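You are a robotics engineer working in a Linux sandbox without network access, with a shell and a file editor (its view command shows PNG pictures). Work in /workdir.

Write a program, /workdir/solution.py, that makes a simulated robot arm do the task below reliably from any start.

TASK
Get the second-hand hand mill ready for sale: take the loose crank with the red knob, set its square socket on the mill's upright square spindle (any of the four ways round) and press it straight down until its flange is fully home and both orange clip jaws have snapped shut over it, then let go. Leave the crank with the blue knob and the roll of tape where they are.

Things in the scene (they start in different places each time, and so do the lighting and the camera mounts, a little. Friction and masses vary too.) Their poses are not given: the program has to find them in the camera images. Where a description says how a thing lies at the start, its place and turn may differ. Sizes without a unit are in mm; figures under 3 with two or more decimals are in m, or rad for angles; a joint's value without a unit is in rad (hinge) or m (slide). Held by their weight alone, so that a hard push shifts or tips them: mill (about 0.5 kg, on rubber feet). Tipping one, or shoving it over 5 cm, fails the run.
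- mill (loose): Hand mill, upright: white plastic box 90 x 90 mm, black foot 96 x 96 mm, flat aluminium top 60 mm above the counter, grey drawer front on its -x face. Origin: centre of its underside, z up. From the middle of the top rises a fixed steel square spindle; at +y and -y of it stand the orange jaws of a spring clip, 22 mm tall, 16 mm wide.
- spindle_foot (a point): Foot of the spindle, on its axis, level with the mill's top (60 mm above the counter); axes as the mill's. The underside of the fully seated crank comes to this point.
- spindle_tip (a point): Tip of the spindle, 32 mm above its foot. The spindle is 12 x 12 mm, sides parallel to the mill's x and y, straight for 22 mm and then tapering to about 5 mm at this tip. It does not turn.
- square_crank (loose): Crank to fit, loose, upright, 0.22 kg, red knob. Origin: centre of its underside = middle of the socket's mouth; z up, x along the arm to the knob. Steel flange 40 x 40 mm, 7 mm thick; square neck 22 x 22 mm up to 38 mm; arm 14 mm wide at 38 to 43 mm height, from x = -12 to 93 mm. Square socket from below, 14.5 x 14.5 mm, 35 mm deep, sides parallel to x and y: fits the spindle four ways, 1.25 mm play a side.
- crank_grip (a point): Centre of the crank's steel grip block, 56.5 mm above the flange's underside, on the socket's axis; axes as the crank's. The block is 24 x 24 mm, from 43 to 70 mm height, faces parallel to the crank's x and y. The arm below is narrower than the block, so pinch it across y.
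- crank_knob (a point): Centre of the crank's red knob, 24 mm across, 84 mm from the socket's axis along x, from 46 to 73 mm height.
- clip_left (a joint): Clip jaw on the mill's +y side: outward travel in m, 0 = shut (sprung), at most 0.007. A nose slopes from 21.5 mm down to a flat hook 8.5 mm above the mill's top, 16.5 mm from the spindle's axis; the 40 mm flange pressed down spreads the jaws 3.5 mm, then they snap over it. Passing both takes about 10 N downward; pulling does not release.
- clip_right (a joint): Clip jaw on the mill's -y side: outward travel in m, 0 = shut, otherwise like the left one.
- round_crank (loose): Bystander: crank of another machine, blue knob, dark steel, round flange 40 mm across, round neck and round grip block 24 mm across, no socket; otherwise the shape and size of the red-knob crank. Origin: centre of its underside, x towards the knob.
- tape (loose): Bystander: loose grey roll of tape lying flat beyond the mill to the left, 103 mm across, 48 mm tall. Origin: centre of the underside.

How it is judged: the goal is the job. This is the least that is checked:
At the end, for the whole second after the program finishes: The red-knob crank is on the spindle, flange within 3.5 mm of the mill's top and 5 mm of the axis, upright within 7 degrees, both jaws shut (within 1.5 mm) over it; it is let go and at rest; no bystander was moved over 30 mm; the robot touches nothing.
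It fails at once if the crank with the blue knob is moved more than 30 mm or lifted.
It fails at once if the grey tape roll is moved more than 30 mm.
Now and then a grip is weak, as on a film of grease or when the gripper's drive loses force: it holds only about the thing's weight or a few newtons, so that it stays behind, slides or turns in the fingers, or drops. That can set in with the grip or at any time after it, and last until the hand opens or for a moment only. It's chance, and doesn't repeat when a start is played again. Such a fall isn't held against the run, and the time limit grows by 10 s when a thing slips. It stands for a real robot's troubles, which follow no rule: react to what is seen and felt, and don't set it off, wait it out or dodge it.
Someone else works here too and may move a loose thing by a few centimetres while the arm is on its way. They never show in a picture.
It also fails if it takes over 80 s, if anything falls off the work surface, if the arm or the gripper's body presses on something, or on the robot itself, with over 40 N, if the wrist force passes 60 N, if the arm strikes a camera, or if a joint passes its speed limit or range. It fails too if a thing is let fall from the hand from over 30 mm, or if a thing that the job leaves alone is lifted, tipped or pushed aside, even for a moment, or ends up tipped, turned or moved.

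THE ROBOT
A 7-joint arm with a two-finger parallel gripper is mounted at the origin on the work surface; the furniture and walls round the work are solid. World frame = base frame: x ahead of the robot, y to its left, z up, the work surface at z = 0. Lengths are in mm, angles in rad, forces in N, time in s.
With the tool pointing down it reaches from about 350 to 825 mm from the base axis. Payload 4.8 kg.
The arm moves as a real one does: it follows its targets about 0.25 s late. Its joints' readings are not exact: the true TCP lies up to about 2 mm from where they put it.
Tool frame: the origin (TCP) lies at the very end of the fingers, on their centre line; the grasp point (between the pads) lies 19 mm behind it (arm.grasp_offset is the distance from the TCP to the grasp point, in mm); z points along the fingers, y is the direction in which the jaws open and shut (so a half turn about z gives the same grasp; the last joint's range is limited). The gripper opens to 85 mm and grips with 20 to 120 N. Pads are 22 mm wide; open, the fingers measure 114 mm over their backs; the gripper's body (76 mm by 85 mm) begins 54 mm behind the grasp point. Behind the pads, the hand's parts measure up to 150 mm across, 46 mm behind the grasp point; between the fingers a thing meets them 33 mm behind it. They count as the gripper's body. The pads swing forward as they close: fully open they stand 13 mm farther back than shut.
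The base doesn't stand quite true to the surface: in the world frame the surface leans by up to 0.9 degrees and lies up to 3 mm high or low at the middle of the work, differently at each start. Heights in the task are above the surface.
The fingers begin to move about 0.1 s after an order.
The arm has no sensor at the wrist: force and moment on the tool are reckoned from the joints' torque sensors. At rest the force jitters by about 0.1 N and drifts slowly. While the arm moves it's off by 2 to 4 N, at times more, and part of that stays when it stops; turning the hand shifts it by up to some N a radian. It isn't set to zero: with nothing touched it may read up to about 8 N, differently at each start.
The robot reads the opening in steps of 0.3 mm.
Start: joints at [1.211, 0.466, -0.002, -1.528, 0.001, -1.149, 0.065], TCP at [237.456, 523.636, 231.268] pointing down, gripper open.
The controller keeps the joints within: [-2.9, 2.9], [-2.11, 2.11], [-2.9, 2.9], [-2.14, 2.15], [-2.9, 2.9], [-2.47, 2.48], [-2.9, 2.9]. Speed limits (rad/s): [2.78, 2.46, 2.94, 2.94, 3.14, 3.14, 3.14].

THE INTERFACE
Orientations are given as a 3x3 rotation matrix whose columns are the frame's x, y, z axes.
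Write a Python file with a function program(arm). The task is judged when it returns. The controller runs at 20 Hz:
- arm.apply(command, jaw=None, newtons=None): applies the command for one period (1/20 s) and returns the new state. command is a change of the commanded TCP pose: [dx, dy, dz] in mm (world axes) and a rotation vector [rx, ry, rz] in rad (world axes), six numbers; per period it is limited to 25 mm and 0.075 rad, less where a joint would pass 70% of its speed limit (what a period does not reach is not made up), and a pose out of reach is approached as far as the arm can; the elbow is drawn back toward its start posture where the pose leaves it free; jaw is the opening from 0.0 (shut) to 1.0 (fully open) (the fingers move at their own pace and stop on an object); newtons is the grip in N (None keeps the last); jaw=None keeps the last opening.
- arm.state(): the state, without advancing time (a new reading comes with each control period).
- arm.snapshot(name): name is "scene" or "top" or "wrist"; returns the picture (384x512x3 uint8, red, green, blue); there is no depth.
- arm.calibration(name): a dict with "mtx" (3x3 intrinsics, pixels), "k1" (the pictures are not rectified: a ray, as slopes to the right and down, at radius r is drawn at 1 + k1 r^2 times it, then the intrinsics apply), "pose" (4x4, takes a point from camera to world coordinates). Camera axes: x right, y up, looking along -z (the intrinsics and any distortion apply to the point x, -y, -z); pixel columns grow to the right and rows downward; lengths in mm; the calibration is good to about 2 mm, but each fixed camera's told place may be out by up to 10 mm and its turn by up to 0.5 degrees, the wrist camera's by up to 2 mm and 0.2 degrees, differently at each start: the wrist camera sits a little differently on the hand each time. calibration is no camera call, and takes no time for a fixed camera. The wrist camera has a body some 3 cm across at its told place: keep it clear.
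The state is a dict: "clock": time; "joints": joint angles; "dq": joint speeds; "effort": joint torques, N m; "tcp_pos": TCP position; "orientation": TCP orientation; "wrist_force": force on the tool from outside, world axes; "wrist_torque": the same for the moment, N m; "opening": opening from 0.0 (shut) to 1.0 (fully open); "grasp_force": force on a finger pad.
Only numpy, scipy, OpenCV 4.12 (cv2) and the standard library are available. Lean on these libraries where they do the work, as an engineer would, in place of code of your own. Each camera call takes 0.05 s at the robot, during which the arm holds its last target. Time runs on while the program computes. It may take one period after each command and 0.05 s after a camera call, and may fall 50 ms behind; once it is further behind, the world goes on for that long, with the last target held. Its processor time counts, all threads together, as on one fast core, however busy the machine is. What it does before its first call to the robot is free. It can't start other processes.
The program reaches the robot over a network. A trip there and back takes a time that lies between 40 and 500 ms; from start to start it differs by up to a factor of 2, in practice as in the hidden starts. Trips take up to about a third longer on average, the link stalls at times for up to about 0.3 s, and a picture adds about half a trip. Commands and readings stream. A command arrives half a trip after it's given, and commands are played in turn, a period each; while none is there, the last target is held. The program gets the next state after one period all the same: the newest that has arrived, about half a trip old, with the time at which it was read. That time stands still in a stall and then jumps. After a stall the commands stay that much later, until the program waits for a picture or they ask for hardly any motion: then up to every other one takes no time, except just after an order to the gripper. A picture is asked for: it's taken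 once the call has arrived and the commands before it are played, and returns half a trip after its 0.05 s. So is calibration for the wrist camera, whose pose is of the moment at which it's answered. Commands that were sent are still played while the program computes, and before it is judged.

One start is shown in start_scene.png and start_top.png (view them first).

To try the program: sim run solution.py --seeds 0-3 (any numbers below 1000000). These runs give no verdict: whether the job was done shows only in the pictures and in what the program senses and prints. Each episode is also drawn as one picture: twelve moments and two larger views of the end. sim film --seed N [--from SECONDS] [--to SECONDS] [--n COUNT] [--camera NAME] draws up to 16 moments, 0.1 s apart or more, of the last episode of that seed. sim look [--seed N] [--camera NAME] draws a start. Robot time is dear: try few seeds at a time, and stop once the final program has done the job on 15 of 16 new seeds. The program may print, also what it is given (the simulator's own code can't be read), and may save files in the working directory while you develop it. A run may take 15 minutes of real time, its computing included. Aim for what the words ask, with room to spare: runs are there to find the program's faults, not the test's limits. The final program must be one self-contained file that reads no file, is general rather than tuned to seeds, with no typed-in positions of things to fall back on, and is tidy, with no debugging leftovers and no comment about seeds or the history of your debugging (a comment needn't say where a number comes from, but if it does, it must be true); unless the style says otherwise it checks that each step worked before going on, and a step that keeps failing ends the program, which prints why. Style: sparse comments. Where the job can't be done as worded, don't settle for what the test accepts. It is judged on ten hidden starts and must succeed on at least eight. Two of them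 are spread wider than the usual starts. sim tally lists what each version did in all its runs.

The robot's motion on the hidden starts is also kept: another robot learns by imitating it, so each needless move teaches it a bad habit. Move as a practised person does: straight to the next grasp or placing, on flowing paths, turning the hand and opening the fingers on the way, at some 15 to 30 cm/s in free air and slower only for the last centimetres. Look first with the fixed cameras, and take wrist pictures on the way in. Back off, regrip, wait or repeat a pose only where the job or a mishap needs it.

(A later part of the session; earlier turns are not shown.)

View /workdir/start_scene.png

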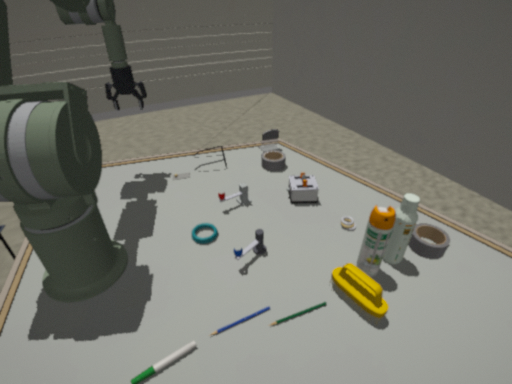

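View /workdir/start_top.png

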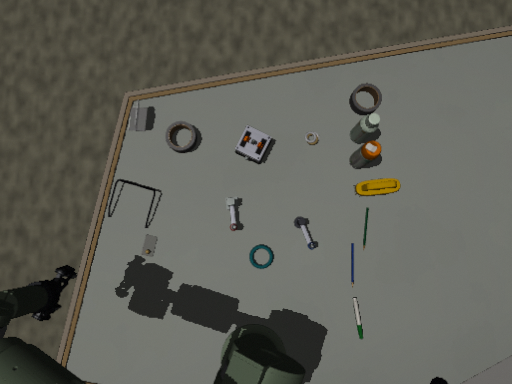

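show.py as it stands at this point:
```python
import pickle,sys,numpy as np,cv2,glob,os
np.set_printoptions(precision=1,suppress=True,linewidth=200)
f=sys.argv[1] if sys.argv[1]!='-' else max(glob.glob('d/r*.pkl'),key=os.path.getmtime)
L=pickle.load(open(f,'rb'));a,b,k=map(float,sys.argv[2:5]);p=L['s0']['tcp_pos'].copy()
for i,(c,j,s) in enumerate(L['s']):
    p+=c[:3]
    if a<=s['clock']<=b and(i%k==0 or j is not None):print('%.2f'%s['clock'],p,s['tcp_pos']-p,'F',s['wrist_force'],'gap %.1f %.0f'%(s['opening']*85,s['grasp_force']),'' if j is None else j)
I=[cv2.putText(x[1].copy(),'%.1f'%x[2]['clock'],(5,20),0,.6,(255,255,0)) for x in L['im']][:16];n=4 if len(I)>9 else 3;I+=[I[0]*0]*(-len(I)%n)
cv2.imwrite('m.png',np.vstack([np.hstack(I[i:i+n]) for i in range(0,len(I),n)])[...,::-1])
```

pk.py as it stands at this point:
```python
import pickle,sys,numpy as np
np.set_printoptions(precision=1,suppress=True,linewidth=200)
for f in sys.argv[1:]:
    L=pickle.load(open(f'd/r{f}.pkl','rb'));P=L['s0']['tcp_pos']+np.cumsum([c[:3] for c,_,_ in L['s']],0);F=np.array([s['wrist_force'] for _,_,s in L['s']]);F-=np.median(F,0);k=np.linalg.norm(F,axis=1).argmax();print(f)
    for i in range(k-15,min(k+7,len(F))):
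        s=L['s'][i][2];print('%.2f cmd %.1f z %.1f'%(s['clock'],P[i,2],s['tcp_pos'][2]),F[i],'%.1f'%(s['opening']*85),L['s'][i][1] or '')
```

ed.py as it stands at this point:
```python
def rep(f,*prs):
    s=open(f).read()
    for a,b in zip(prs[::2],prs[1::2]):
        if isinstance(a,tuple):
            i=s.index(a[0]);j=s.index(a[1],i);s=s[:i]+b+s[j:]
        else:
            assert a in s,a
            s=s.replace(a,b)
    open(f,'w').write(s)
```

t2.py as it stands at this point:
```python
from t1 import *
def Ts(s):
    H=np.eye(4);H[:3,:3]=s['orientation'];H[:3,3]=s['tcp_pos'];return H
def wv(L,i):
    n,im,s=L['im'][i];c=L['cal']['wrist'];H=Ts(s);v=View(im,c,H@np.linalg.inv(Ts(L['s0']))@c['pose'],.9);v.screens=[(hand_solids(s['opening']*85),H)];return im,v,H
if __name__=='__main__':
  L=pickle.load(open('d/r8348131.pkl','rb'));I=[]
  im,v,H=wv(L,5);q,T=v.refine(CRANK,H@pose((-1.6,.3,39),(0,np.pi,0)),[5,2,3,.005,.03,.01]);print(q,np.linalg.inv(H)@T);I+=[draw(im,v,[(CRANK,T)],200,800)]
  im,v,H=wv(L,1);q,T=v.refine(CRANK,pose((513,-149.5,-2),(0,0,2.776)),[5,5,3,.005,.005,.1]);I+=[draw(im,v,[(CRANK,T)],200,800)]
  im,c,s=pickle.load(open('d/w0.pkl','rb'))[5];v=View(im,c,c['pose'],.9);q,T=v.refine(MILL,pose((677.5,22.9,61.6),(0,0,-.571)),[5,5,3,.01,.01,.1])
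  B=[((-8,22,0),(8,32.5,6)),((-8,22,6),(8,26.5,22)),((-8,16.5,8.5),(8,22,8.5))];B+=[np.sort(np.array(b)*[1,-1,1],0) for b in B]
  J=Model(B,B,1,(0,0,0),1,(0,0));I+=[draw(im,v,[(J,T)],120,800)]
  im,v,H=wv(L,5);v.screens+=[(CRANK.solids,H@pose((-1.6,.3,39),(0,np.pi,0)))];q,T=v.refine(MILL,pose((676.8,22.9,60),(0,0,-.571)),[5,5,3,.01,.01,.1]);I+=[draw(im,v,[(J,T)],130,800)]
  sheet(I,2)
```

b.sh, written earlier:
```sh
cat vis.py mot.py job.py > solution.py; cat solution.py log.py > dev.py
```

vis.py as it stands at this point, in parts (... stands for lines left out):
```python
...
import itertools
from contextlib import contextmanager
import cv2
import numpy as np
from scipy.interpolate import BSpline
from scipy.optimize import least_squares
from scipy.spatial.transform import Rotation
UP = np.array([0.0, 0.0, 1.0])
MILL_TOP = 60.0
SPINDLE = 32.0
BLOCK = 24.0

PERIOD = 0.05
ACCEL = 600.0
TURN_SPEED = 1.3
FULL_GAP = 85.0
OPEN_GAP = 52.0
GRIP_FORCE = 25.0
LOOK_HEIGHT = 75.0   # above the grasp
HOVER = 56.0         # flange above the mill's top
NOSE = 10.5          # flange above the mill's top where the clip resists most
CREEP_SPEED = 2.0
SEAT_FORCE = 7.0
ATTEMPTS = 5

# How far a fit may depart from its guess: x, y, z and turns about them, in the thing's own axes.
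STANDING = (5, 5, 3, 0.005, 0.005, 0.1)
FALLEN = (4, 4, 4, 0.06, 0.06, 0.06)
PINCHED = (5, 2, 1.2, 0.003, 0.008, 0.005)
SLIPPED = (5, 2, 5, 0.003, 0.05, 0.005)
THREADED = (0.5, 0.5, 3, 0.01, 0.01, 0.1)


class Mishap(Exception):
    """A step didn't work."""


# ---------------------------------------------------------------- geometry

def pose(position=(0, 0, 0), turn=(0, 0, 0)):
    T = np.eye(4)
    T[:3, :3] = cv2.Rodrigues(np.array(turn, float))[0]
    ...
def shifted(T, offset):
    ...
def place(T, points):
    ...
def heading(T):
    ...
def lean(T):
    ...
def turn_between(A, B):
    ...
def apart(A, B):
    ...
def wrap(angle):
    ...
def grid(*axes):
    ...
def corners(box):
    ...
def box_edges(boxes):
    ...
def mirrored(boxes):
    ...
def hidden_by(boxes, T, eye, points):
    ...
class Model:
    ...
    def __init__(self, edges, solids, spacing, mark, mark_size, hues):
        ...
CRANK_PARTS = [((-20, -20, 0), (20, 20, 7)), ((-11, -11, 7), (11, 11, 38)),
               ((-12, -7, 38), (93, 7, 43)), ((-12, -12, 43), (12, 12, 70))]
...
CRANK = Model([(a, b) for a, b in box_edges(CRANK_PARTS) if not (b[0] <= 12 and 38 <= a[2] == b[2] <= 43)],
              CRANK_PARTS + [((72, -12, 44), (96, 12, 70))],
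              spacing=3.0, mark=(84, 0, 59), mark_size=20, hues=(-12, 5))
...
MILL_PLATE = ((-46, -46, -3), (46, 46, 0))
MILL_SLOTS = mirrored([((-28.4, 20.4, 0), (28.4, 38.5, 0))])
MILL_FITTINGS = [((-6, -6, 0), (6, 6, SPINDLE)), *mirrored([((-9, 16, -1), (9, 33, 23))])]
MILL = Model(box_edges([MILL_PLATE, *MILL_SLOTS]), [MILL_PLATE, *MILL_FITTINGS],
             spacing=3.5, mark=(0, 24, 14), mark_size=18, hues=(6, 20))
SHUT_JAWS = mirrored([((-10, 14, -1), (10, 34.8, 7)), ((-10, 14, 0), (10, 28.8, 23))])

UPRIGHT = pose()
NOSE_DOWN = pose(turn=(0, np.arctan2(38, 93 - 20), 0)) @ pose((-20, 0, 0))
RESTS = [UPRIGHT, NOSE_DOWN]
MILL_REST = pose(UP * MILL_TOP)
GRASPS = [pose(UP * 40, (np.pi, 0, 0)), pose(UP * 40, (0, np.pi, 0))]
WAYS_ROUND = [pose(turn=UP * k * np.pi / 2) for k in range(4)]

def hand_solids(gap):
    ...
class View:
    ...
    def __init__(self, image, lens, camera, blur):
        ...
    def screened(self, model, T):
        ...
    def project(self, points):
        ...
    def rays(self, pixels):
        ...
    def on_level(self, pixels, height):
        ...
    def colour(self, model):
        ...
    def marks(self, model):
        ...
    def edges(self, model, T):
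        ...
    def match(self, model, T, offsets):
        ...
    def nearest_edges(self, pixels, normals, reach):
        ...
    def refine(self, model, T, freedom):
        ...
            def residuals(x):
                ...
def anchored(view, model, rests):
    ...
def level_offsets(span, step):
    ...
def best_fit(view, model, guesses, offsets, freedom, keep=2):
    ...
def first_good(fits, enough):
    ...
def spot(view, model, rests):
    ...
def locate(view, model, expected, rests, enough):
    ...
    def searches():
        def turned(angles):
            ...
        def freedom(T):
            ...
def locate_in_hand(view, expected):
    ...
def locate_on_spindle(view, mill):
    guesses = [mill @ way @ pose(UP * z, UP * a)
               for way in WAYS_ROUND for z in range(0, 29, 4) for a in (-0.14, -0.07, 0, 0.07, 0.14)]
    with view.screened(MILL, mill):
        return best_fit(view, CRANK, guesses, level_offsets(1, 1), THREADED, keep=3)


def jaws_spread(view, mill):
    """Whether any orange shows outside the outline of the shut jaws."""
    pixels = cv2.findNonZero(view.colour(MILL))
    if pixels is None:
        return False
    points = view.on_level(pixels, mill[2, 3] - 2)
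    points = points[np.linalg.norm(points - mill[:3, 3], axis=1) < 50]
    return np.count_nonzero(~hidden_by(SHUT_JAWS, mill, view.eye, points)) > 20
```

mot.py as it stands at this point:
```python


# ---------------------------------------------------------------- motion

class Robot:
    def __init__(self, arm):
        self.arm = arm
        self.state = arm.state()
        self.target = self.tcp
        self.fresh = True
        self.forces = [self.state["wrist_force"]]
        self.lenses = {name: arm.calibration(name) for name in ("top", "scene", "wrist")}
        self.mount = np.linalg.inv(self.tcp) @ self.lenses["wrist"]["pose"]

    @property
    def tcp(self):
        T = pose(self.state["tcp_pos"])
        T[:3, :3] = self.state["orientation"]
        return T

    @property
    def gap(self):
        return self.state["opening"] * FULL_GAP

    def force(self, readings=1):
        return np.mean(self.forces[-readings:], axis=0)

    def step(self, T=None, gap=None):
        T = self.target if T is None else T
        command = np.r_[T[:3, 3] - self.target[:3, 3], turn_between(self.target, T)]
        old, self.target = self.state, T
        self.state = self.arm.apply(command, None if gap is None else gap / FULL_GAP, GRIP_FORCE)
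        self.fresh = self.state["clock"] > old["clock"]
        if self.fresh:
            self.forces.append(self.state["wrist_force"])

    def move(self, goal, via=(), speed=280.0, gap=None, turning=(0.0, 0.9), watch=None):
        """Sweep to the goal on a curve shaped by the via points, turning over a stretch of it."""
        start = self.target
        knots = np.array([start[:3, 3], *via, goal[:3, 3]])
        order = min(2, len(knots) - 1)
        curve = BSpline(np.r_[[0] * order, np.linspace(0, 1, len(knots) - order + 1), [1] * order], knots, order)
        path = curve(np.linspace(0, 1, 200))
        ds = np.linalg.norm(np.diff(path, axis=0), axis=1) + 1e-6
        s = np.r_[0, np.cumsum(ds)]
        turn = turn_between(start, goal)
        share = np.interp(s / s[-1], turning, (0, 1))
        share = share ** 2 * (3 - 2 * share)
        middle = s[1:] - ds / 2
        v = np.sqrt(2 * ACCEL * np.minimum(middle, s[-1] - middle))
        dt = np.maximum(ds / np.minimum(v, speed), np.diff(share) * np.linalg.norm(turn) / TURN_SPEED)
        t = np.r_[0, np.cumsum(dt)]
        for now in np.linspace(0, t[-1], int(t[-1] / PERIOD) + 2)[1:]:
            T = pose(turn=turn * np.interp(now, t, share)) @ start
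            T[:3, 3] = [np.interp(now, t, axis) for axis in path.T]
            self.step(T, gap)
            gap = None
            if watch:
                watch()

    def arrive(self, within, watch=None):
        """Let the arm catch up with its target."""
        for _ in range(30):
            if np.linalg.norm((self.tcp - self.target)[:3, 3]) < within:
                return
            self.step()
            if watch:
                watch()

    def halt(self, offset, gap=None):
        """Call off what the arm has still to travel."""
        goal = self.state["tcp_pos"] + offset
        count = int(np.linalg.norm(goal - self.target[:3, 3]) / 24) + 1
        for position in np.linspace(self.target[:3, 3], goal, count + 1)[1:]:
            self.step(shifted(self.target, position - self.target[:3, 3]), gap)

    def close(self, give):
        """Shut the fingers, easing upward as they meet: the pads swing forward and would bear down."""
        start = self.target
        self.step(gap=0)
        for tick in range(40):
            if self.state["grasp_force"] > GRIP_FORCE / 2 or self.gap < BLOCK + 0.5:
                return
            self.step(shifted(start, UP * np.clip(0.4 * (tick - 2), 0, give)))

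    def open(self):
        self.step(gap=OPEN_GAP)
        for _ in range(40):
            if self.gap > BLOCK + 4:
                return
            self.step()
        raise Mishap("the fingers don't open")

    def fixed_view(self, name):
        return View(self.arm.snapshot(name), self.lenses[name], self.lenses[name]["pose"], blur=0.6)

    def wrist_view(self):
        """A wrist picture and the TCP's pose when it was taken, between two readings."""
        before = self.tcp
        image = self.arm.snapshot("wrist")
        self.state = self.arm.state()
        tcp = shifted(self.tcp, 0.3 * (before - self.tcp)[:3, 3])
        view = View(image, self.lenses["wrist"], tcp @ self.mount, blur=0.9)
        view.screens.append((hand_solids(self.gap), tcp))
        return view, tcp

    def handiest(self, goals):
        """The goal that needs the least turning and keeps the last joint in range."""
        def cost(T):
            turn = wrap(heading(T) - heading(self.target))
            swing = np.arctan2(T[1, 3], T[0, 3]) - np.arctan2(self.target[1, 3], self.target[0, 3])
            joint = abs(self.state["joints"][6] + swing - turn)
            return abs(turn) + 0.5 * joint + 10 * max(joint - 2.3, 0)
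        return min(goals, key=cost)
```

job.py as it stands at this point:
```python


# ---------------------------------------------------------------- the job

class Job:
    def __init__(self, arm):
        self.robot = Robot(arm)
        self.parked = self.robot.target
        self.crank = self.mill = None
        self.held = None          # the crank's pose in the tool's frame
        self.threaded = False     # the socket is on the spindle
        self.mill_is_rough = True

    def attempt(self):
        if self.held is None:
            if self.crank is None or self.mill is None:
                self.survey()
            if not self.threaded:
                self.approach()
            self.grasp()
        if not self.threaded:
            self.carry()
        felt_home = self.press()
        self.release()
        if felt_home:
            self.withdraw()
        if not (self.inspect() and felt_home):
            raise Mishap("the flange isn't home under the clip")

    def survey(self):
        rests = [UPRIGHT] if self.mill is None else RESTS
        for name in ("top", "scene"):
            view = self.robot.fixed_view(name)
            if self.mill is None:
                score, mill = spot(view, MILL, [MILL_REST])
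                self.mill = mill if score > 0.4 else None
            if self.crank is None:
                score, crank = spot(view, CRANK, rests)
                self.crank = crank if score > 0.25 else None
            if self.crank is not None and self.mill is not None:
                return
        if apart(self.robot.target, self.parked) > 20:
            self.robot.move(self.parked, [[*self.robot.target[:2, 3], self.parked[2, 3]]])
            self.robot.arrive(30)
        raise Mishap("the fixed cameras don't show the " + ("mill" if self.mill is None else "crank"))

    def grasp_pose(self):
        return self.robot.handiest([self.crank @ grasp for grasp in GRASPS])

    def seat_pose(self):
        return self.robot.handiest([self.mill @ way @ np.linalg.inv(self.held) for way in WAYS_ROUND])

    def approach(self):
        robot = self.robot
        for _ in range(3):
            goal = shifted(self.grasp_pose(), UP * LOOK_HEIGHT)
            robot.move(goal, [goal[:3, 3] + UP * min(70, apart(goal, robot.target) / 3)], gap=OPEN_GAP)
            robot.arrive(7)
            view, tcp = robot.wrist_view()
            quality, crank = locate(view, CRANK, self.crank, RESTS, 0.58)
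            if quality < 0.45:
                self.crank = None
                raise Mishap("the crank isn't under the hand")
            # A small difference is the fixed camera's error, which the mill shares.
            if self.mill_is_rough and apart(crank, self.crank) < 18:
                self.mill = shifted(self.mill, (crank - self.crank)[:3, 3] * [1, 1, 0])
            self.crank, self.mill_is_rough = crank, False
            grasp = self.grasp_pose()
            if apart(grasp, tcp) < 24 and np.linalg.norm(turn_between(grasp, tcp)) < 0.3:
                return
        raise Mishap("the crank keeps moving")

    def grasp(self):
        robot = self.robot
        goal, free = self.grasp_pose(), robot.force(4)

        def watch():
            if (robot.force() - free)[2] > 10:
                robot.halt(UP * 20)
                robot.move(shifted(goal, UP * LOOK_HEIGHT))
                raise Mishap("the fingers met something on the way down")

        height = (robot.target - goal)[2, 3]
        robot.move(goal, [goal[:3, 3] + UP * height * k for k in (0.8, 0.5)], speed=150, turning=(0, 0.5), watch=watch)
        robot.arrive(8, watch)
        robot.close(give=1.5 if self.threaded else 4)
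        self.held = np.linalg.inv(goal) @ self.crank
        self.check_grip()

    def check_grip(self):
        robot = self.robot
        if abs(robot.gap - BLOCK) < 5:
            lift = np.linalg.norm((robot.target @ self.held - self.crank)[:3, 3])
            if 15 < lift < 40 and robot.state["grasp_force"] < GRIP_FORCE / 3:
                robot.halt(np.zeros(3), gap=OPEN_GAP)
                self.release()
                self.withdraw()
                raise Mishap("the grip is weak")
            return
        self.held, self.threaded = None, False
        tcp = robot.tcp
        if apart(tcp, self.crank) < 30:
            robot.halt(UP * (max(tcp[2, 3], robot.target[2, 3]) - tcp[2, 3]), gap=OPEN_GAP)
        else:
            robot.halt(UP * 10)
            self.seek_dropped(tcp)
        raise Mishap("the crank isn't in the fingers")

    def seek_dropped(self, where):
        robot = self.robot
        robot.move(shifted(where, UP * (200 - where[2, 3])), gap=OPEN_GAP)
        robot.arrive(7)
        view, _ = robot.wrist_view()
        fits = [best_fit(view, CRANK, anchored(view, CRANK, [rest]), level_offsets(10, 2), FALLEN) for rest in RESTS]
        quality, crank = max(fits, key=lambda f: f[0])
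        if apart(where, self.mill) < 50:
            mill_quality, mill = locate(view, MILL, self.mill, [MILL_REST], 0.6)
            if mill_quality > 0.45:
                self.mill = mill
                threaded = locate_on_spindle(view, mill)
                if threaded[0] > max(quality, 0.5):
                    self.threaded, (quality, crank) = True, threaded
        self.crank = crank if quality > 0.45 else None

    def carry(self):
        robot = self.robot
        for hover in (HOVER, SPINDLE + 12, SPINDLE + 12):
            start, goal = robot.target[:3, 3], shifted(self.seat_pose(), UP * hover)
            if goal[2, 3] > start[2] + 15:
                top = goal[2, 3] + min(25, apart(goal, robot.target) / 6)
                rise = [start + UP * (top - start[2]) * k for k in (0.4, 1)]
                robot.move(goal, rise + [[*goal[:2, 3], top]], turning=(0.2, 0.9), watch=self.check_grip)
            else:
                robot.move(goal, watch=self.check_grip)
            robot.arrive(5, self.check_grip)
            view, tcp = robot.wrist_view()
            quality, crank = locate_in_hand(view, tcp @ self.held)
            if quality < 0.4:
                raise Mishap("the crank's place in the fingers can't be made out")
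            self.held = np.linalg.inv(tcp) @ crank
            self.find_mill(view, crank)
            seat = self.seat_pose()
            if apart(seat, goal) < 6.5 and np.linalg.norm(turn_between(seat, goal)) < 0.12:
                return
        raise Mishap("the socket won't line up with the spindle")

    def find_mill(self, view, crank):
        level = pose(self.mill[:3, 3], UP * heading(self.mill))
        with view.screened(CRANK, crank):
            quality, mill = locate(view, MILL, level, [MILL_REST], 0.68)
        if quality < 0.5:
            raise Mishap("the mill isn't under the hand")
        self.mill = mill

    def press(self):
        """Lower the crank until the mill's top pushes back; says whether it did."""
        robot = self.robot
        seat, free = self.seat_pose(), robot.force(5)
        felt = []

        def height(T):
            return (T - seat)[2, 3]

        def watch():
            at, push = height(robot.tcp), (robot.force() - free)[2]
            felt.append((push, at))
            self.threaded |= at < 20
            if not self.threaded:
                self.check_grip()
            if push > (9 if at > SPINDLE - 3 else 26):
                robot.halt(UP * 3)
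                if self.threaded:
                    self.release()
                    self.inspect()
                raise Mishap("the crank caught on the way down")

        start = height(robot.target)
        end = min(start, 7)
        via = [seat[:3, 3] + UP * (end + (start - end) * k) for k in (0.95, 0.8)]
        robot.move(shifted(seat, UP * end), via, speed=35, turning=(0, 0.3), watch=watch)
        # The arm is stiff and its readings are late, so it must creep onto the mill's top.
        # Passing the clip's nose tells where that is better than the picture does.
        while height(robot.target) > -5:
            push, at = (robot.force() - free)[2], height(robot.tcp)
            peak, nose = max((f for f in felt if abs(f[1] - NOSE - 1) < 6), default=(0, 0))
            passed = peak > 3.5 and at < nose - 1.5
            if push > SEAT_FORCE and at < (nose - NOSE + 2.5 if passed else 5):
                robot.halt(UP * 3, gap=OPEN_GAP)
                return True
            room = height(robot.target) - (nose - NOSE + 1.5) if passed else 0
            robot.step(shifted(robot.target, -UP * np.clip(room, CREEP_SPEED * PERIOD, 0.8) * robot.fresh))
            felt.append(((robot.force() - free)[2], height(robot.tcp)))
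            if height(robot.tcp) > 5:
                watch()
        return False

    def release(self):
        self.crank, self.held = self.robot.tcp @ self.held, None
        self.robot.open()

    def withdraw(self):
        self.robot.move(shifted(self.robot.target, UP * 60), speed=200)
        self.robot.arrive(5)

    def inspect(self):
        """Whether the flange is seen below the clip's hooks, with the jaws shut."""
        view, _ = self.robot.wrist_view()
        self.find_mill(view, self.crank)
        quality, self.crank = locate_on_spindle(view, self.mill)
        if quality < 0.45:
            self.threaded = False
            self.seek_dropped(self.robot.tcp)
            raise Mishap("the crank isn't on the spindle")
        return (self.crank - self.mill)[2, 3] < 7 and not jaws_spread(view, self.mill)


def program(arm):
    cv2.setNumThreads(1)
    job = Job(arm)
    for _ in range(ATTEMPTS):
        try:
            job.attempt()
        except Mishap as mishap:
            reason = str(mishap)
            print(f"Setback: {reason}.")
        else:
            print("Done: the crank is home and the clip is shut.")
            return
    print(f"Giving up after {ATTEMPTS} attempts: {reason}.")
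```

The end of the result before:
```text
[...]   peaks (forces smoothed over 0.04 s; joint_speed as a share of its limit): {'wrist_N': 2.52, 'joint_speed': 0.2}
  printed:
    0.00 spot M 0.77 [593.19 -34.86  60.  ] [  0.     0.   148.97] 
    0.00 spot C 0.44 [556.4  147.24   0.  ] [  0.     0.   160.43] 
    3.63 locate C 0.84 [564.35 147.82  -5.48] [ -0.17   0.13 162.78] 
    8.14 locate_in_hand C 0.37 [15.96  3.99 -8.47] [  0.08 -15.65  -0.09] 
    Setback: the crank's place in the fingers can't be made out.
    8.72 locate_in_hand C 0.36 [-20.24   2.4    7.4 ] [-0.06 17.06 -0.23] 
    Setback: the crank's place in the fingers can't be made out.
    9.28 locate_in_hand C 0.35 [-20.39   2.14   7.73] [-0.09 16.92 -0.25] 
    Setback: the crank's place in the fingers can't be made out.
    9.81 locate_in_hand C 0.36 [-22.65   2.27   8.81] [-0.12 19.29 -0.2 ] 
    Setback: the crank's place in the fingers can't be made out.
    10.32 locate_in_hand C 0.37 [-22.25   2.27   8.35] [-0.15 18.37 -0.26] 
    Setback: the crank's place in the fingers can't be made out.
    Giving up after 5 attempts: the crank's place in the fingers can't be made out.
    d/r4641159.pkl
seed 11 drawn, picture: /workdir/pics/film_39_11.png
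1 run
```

```bash
cd /workdir; python3 show.py d/r4650583.pkl 12.3 14 2;python3 pk.py 4650583; python3 show.py d/r2868917.pkl 0 0 1
```

View /workdir/m.png

```text
12.64 [634.5  25.3  93.6] [ 0.1  0.5 -0.4] F [ 2.2  2.1 -0.6] gap 52.0 0 
12.74 [634.7  24.5  99.4] [-0.1  1.3 -6.2] F [ 1.8  2.1 -0.6] gap 52.0 0 
12.85 [634.7  24.5 109.5] [ -0.1   1.4 -16.3] F [ 2.   2.1 -0.4] gap 52.0 0 
12.95 [634.7  24.5 115.5] [ -0.1   1.1 -22.3] F [ 1.4  2.6 -0.4] gap 52.0 0 
13.03 [634.7  24.5 116.5] [ -0.4   0.1 -22.9] F [ 2.2  2.3 -1.3] gap 52.0 0 
13.15 [634.7  24.5 116.5] [ -3.7  -1.9 -17.8] F [ 2.2  2.2 -2.1] gap 52.0 0 
13.25 [634.7  24.5 116.5] [-4.1 -1.6 -9.8] F [ 1.8  3.3 -2.5] gap 52.0 0 
13.34 [634.7  24.5 116.5] [-1.2 -0.9 -2.4] F [ 1.   1.9 -0.6] gap 52.0 0 0.0
13.45 [634.7  24.5 116.5] [ 0.9 -0.1  1.7] F [ 1.   1.7 -1.5] gap 52.0 0 
13.55 [634.7  24.5 116.9] [0.6 0.3 1.5] F [ 0.8  1.6 -2.1] gap 51.4 0 
13.64 [634.7  24.5 117.7] [0.4 0.3 0.6] F [ 0.8  1.3 -1.5] gap 38.9 0 
13.75 [634.7  24.5 118. ] [0.3 0.4 0.3] F [ 2.2  0.5 -2.9] gap 23.2 31 
13.85 [635.1  25.5 116.2] [-0.1 -0.6  2.1] F [ 1.8  1.8 -1.8] gap 23.2 31 
13.94 [635.1  25.5 113. ] [ 0.  -0.5  5.6] F [ 0.7  1.4 -2.1] gap 23.2 31 
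4650583
22.08 cmd 113.6 z 117.4 [0.8 1.3 0.6] 23.2 
22.13 cmd 111.9 z 117.4 [1.  1.3 0.9] 23.2 
22.18 cmd 110.2 z 117.4 [0.9 1.8 0.6] 23.2 
22.23 cmd 108.4 z 117.5 [1.3 1.7 0.6] 23.2 
22.27 cmd 106.7 z 117.5 [1.9 1.  0.1] 23.2 
22.32 cmd 105.0 z 117.7 [ 2.  -0.7  0.5] 23.2 
22.38 cmd 103.3 z 117.5 [-0.2 -1.7  4.5] 23.2 
22.43 cmd 102.3 z 116.9 [-0.6 -2.2  6.3] 23.2 
22.48 cmd 102.2 z 115.7 [ 1.7 -6.  12.3] 23.2 
22.53 cmd 102.1 z 114.2 [ 2.1 -3.  19.6] 23.2 
22.58 cmd 102.0 z 112.9 [ 2.5 -1.8 30.1] 23.2 
22.63 cmd 115.9 z 111.7 [ 2.2 -1.3 40.4] 23.2 
22.68 cmd 115.9 z 110.6 [ 3.7  1.6 46.2] 23.2 0.611764705882353
22.73 cmd 115.9 z 109.6 [ 4.9  2.9 48.7] 23.2 
22.78 cmd 115.9 z 108.8 [ 7.   3.2 43.6] 23.2 
22.83 cmd 115.9 z 108.4 [ 7.8  4.3 52.4] 23.2 
22.88 cmd 115.9 z 108.3 [ 8.4  3.6 47.5] 23.2 
22.93 cmd 115.9 z 107.8 [ 1.4 -0.3  0. ] 27.9 
22.98 cmd 115.9 z 107.9 [ 0.   0.5 -0.4] 35.1 
23.49 cmd 115.3 z 116.4 [-0.3 -0.  -0.9] 52.0 
23.56 cmd 113.5 z 116.6 [ 0.3  0.1 -1. ] 52.0 
23.61 cmd 110.3 z 116.6 [ 0.  -0.2 -0.8] 52.0
```

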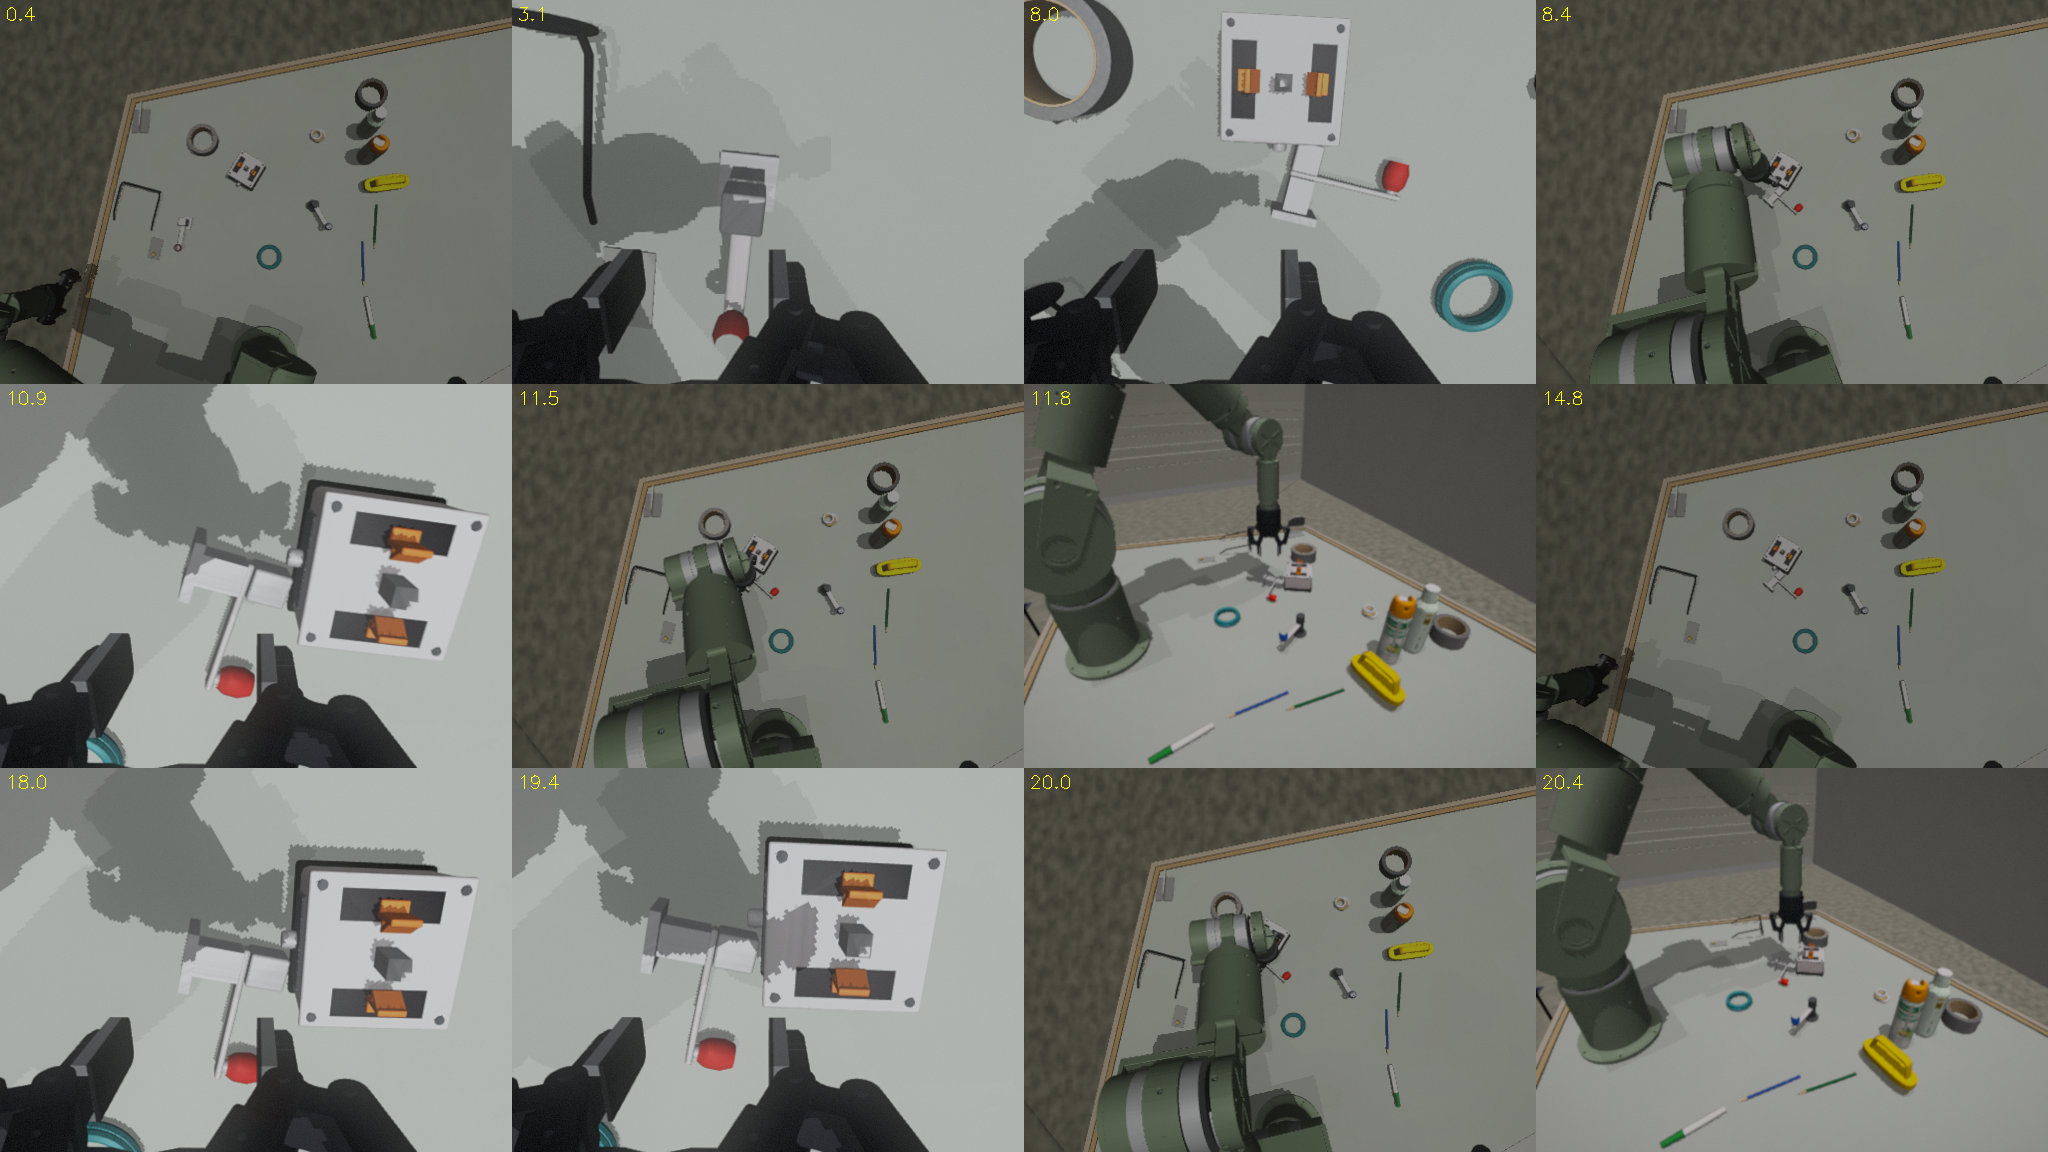

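```bash
cd /workdir; python3 show.py d/r4650583.pkl 13.9 16 1;
```

View /workdir/m.png

```text
13.90 [635.1  25.5 114.6] [-0.  -0.5  3.9] F [ 1.   1.4 -2.6] gap 23.2 31 
13.94 [635.1  25.5 113. ] [ 0.  -0.5  5.6] F [ 0.7  1.4 -2.1] gap 23.2 31 
13.98 [635.1  25.5 111.4] [ 0.1 -0.5  7.3] F [ 0.7  1.4 -2.4] gap 23.2 31 
14.05 [635.1  25.5 109.8] [ 0.1 -0.4  9. ] F [ 1.2  1.5 -2.8] gap 23.5 14 
14.09 [635.1  25.5 108.2] [ 0.1 -0.4 10.7] F [ 1.4  1.4 -2.3] gap 23.5 13 
14.15 [635.1  25.5 106.7] [ 0.3 -0.4 12. ] F [1.3 1.7 0.1] gap 23.5 13 
14.18 [635.1  25.5 105.8] [ 0.6 -0.2 12.4] F [ 0.9  2.3 -0. ] gap 23.5 13 
14.25 [635.1  25.5 105.7] [ 0.8 -0.2 11. ] F [1.5 2.4 0.1] gap 23.5 13 
14.30 [635.1  25.5 105.6] [ 0.4 -0.2  9.3] F [2.3 1.8 0.8] gap 23.5 13 
14.33 [635.1  25.5 105.5] [-0.1  0.   8.1] F [3.5 1.2 1.1] gap 23.5 13 
14.40 [635.1  25.5 105.4] [-1.   0.7  5.7] F [ 3.5  0.6 -0.2] gap 23.5 13 
14.44 [635.1  25.5 105.3] [-0.8  1.   4.4] F [ 3.5 -0.4  0.4] gap 23.5 13 
14.49 [635.1  25.5 105.2] [0.  1.4 3.3] F [2.5 0.3 0.1] gap 23.8 13 
14.55 [635.1  25.5 105.1] [0.6 1.6 2.5] F [ 1.8  0.5 -0.3] gap 23.8 13 
14.60 [635.1  25.5 105. ] [1.1 1.8 2.3] F [ 1.5  0.8 -0.3] gap 23.8 13 
14.64 [635.1  25.5 104.9] [1.5 1.9 2.3] F [ 1.8  0.7 -0.5] gap 23.8 13 
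14.70 [635.1  25.5 104.8] [1.9 1.6 2.5] F [ 1.5  0.9 -0.3] gap 23.8 13 
14.74 [635.1  25.5 104.7] [2.2 1.3 2.6] F [ 1.3  1.1 -0.8] gap 23.8 13 
14.79 [635.1  25.5 104.6] [2.4 1.1 2.8] F [ 1.2  1.5 -1.6] gap 23.8 13 
14.85 [635.1  25.5 104.5] [2.7 1.  2.9] F [ 1.4  1.5 -1.4] gap 23.8 13 
14.89 [635.1  25.5 104.4] [2.6 1.  2.9] F [1.8 1.5 0.3] gap 23.8 13 
14.95 [635.1  25.5 104.3] [2.1 0.8 2.6] F [1.3 1.8 0.8] gap 23.8 13 
15.00 [635.1  25.5 104.2] [1.5 0.7 2.3] F [2.  1.1 0.5] gap 23.8 13 
15.04 [635.1  25.5 104.1] [1.  0.6 2.1] F [2.  1.  0.6] gap 23.8 13 
15.09 [635.1  25.5 104. ] [0.8 0.6 1.9] F [2.3 0.8 1.1] gap 23.8 13 
15.14 [635.1  25.5 103.9] [0.6 0.5 1.9] F [2.7 0.8 0.8] gap 23.8 13 
15.19 [635.1  25.5 103.8] [0.6 0.5 1.9] F [2.3 0.8 0.9] gap 23.8 13 
15.25 [635.1  25.5 103.7] [0.6 0.4 2. ] F [2.4 0.9 0.9] gap 23.8 13 
15.29 [635.1  25.5 103.6] [0.5 0.4 2. ] F [2.2 1.2 1. ] gap 23.8 13 
15.35 [635.1  25.5 103.5] [0.5 0.4 2. ] F [2.2 0.9 1. ] gap 23.8 13 
15.38 [635.1  25.5 103.4] [0.5 0.3 2.1] F [2.4 1.1 1.1] gap 23.8 13 
15.45 [635.1  25.5 103.3] [0.4 0.3 2.1] F [2.2 1.3 1.1] gap 23.8 13 
15.50 [635.1  25.5 103.2] [0.4 0.3 2.2] F [2.6 1.3 1.3] gap 23.8 13 
15.54 [635.1  25.5 103.1] [0.4 0.3 2.2] F [2.3 1.5 1. ] gap 23.8 13 
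15.60 [635.1  25.5 103. ] [0.4 0.2 2.3] F [2.2 1.3 1.4] gap 23.8 13 
15.63 [635.1  25.5 102.9] [0.4 0.2 2.3] F [2.3 1.3 1.3] gap 23.8 13 
15.70 [635.1  25.5 102.8] [0.3 0.2 2.1] F [2.5 1.2 1.4] gap 23.8 13 
15.74 [635.1  25.5 102.7] [0.2 0.1 1.9] F [2.3 1.  1.5] gap 23.8 13 
15.80 [635.1  25.5 102.6] [0.1 0.1 1.7] F [2.3 1.2 1.6] gap 23.8 13 
15.84 [635.1  25.5 102.5] [0.1 0.1 1.5] F [1.7 1.6 1.8] gap 23.8 13 
15.90 [635.1  25.5 102.4] [-0.   0.   1.4] F [1.5 1.9 1.5] gap 23.8 13 
15.93 [635.1  25.5 102.3] [-0.   0.1  1.4] F [1.6 1.2 1.7] gap 23.8 13 
15.99 [635.1  25.5 102.2] [0.  0.4 1.4] F [1.9 0.5 1. ] gap 23.8 13
```

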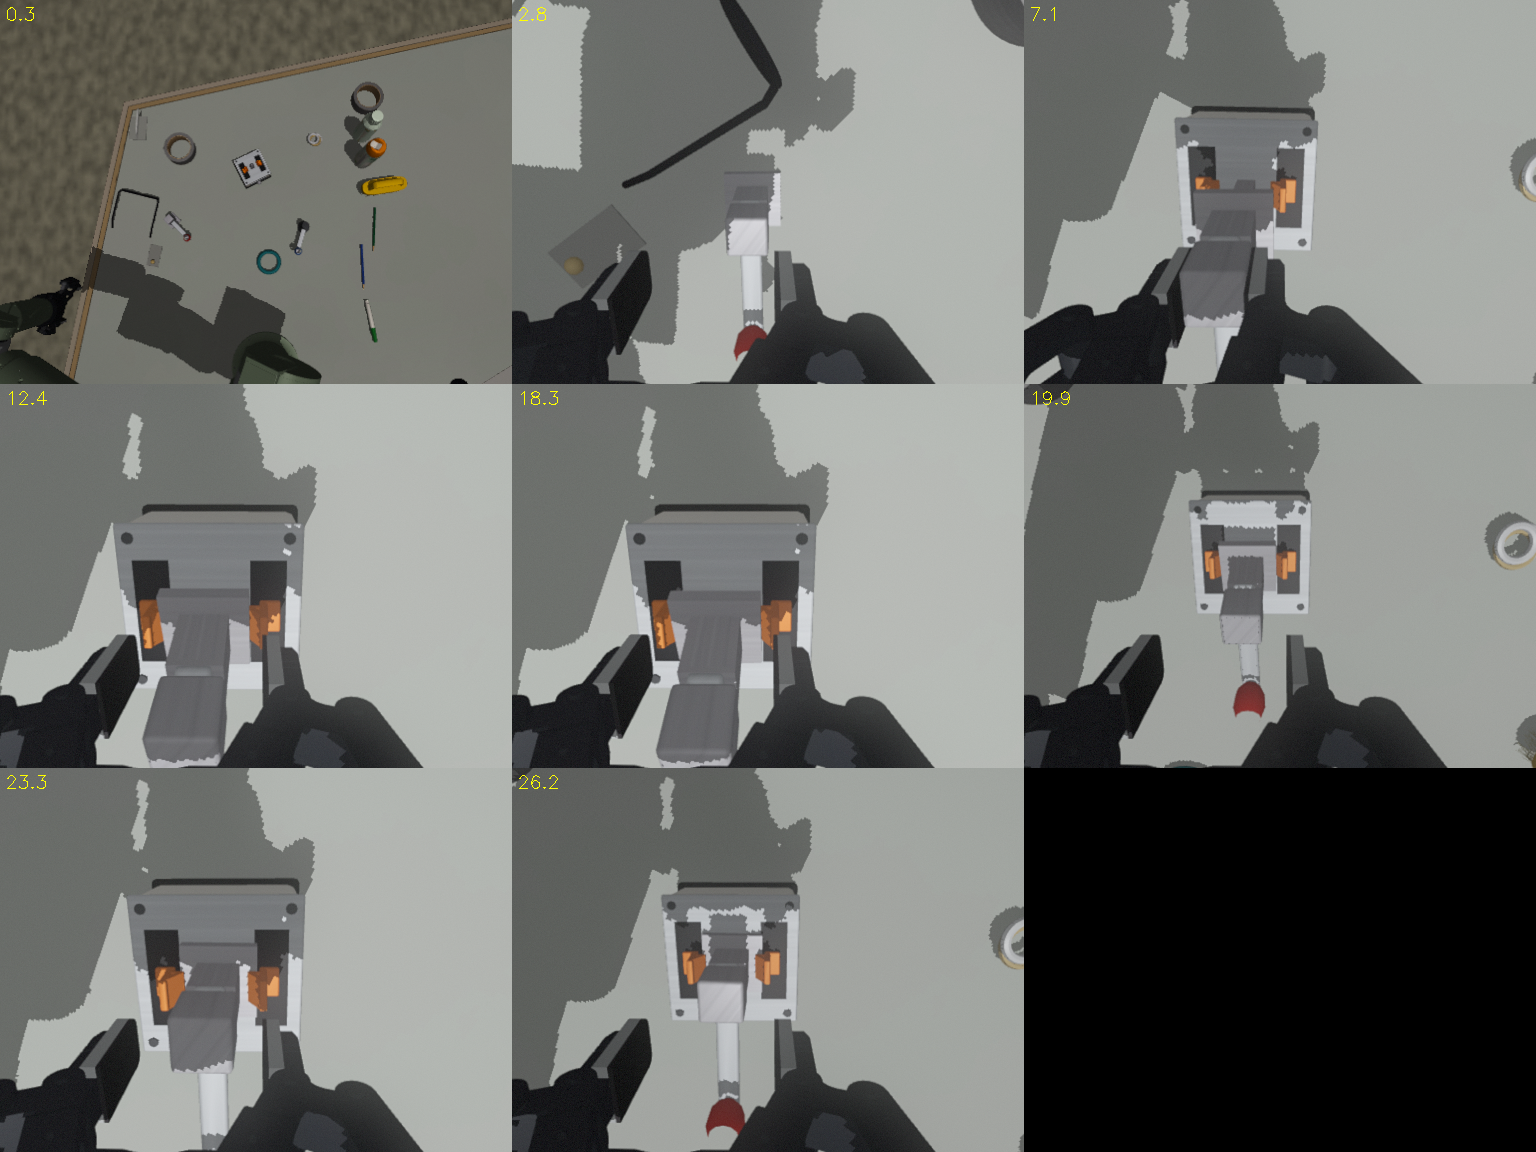

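```bash
cd /workdir; python3 - <<'E'
from ed import rep
rep('vis.py',"GRIP_FORCE = 25.0","GRIP_FORCE = 22.0",
("    guesses = [mill @ way @ pose(UP * z","def jaws_spread"),'''    """Fit the crank on the spindle. Resting on the jaws, it leans towards its knob."""
    def searches():
        for leans in ([0], [0.06, 0.12, 0.18, 0.24, 0.3]):
            yield [mill @ way @ pose(UP * z, UP * twist) @ pose(turn=(0, tilt, 0)) for way in WAYS_ROUND
                   for z in range(0, 29, 4) for twist in (-0.1, 0, 0.1) for tilt in leans if tilt <= z / 60]

    with view.screened(MILL, mill):
        return first_good((best_fit(view, CRANK, guesses, level_offsets(2, 1), THREADED, keep=4)
                           for guesses in searches()), 0.67)


''',"THREADED = (0.5, 0.5, 3, 0.01, 0.01, 0.1)","THREADED = (0.5, 0.5, 2, 0.015, 0.02, 0.1)",
("UPRIGHT = pose()","MILL_REST"),'''
def resting(turn):
    T = pose(turn=turn)
    return shifted(T, -UP * min(place(T, corners(box))[:, 2].min() for box in CRANK_PARTS))


UPRIGHT = pose()
NOSE_DOWN = resting((0, np.arctan2(38, 93 - 20), 0))
LYING = np.pi / 2 + np.arctan2(20 - 12, 70 - 7)
TOPPLED = [resting(turn) for turn in ((LYING, 0, 0), (-LYING, 0, 0), (0, -LYING, 0), (np.pi, 0, 0))]
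RESTS = [UPRIGHT, NOSE_DOWN, *TOPPLED]
''',
'''    """A step didn't work."""
''','''    """A step didn't work, but another try may."""


class DeadEnd(Exception):
    """No further try can help."""
''')
rep('mot.py',"np.clip(0.4 * (tick - 2), 0, give)","min(0.8 * (tick + 1), give)",
"    def force(",'''    @property
    def grip_is_weak(self):
        return self.state["grasp_force"] < 0.75 * GRIP_FORCE

    def force(''')
rep('job.py',"            if quality < 0.45:\n                self.crank = None","            if quality < 0.5:\n                self.crank = None",
"        for _ in range(3):\n            goal = shifted(self.grasp_pose()","        for _ in range(3):\n            goal = shifted(self.grasp_pose()",
"    def grasp_pose(self):\n",'''    def grasp_pose(self):
        if lean(self.crank) > 0.8:
            raise DeadEnd("the crank has toppled over, and this program can't stand it up")
''',
"np.linalg.inv(goal) @ self.crank","np.linalg.inv(shifted(goal, UP)) @ self.crank",
'robot.state["grasp_force"] < GRIP_FORCE / 3','robot.grip_is_weak and robot.fresh',
"        self.held, self.threaded = None, False\n",'''        self.lost()

    def lost(self):
        robot = self.robot
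        self.held, self.threaded = None, False
''',
'''            if quality < 0.4:
                raise Mishap("the crank's place''','''            if quality < 0.45:
                if robot.state["grasp_force"] < 0.5:
                    self.lost()
                raise Mishap("the crank's place''',
"crank if quality > 0.45 else None","crank if quality > 0.5 else None",
("        seat, free = self.seat_pose()","        # The arm is stiff"),'''        seat, free, was_weak = self.seat_pose(), robot.force(5), robot.grip_is_weak
        felt = []

        def height(T):
            return (T - seat)[2, 3]

        def feel():
            felt.append(((robot.force() - free)[2], height(robot.tcp)))
            return felt[-1]

        def watch():
            push, at = feel()
            self.threaded |= at < 24
            if not self.threaded:
                self.check_grip()
            if push > (9 if at > SPINDLE - 3 else 26):
                self.break_off("the crank caught on the way down")
            if robot.grip_is_weak and not was_weak:
                self.break_off("the grip gave way")

        start = height(robot.target)
        if self.threaded and lean(self.crank) > 0.04:
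            robot.move(shifted(seat, UP * start), speed=30)
            robot.arrive(2)
        # A weak grip can't press, so it only sets the crank on the jaws.
        end = min(start, 19 if was_weak else 7)
        via = [seat[:3, 3] + UP * (end + (start - end) * k) for k in (0.95, 0.8)]
        robot.move(shifted(seat, UP * end), via, speed=18 if self.threaded else 35, turning=(0, 0.3), watch=watch)
        if was_weak:
            robot.arrive(3, watch)
            self.threaded = True
            return False
''',
"            push, at = (robot.force() - free)[2], height(robot.tcp)\n","            push, at = feel()\n",
('            room = height','        return False\n\n    def release'),'''            watch()
            room = height(robot.target) - (nose - NOSE + 1.5) if passed else 0
            robot.step(shifted(robot.target, -UP * np.clip(room, CREEP_SPEED * PERIOD, 0.8) * robot.fresh))
''',
'''        else:
            print("Done''','''        except DeadEnd as dead_end:
            print(f"Giving up: {dead_end}.")
            return
        else:
            print("Done''')
rep('mot.py','self.state["grasp_force"] > GRIP_FORCE / 2 or self.gap < BLOCK + 0.5:','not self.grip_is_weak or self.gap < BLOCK - 5:',"for tick in range(40):","for tick in range(20):")
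E
sh b.sh
cat > t8.py <<'E'
from t2 import *
import os
for f in sorted(glob.glob('d/r*.pkl'),key=os.path.getmtime):
    L=pickle.load(open(f,'rb'));g=np.array([(s['clock'],s['grasp_force']) for _,_,s in L['s'] if 22<s['opening']*85<24.2]);w=g[g[:,1]<.7*np.percentile(g[:,1],80)]
    if len(w):print(f,len(w),w[0],w[-1])
L=pickle.load(open('d/r4650583.pkl','rb'));I=[]
for i in range(3,8):
    im,v,H=wv(L,i);q,M=locate(v,MILL,pose((635,25,58),UP*np.radians(-154.8)),[],.5);t=time.process_time();q,T=locate_on_spindle(v,M);print(q,(np.linalg.inv(M)@T)[:3,3],np.degrees(lean(T)),time.process_time()-t);I.append(draw(im,v,[(CRANK,T)],260,520))
L=pickle.load(open('d/r2868917.pkl','rb'))
for i in(2,4):
  im,v,H=wv(L,i);F=[best_fit(v,CRANK,anchored(v,CRANK,[r]),level_offsets(10,2),FALLEN) for r in RESTS];print([round(f[0],2) for f in F])
  if i==2:I.append(draw(im,v,[(CRANK,max(F,key=lambda f:f[0])[1])],200,520))
c=L['cal']['top'];s,T=spot(View(L['im'][7][1],c,c['pose'],.6),CRANK,RESTS);print(s,lean(T))
sheet(I,3)
E
python3 t8.py
```

View /workdir/m.png

```text
d/r7663392.pkl 1 [6.18 0.68] [6.18 0.68]
d/r4751263.pkl 2 [7.82 4.63] [15.46  4.29]
d/r4336853.pkl 7 [ 9.45 16.19] [14.11  0.69]
d/r9058621.pkl 1 [14.38  6.68] [14.38  6.68]
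d/r7565551.pkl 13 [ 7.03 21.15] [7.62 4.88]
d/r4650583.pkl 82 [14.05 14.31] [24.6   2.43]
d/r2868917.pkl 1 [6.15 2.58] [6.15 2.58]
0.7160315815406509 [-2.07  0.6  18.23] 11.89708475806548 0.412637634
0.6977494705043383 [-1.34 -0.21 15.89] 16.937397673596 0.42344581700000017
0.7688901834013337 [-2.81  0.33 22.08] 16.215421317161752 0.41622592999999997
0.7127352699390432 [-1.71  1.32  1.47] 0.6433083238612325 0.11785125699999988
0.7779365956783295 [-0.54  0.88 -1.18] 0.9900845932190447 0.12944539900000018
[np.float64(0.3), np.float64(0.27), np.float64(0.27), np.float64(0.79), np.float64(0.29), np.float64(0.36)]
[np.float64(0.29), np.float64(0.28), np.float64(0.3), np.float64(0.74), np.float64(0.42), np.float64(0.41)]
0.58714145 1.6971044438581369
```

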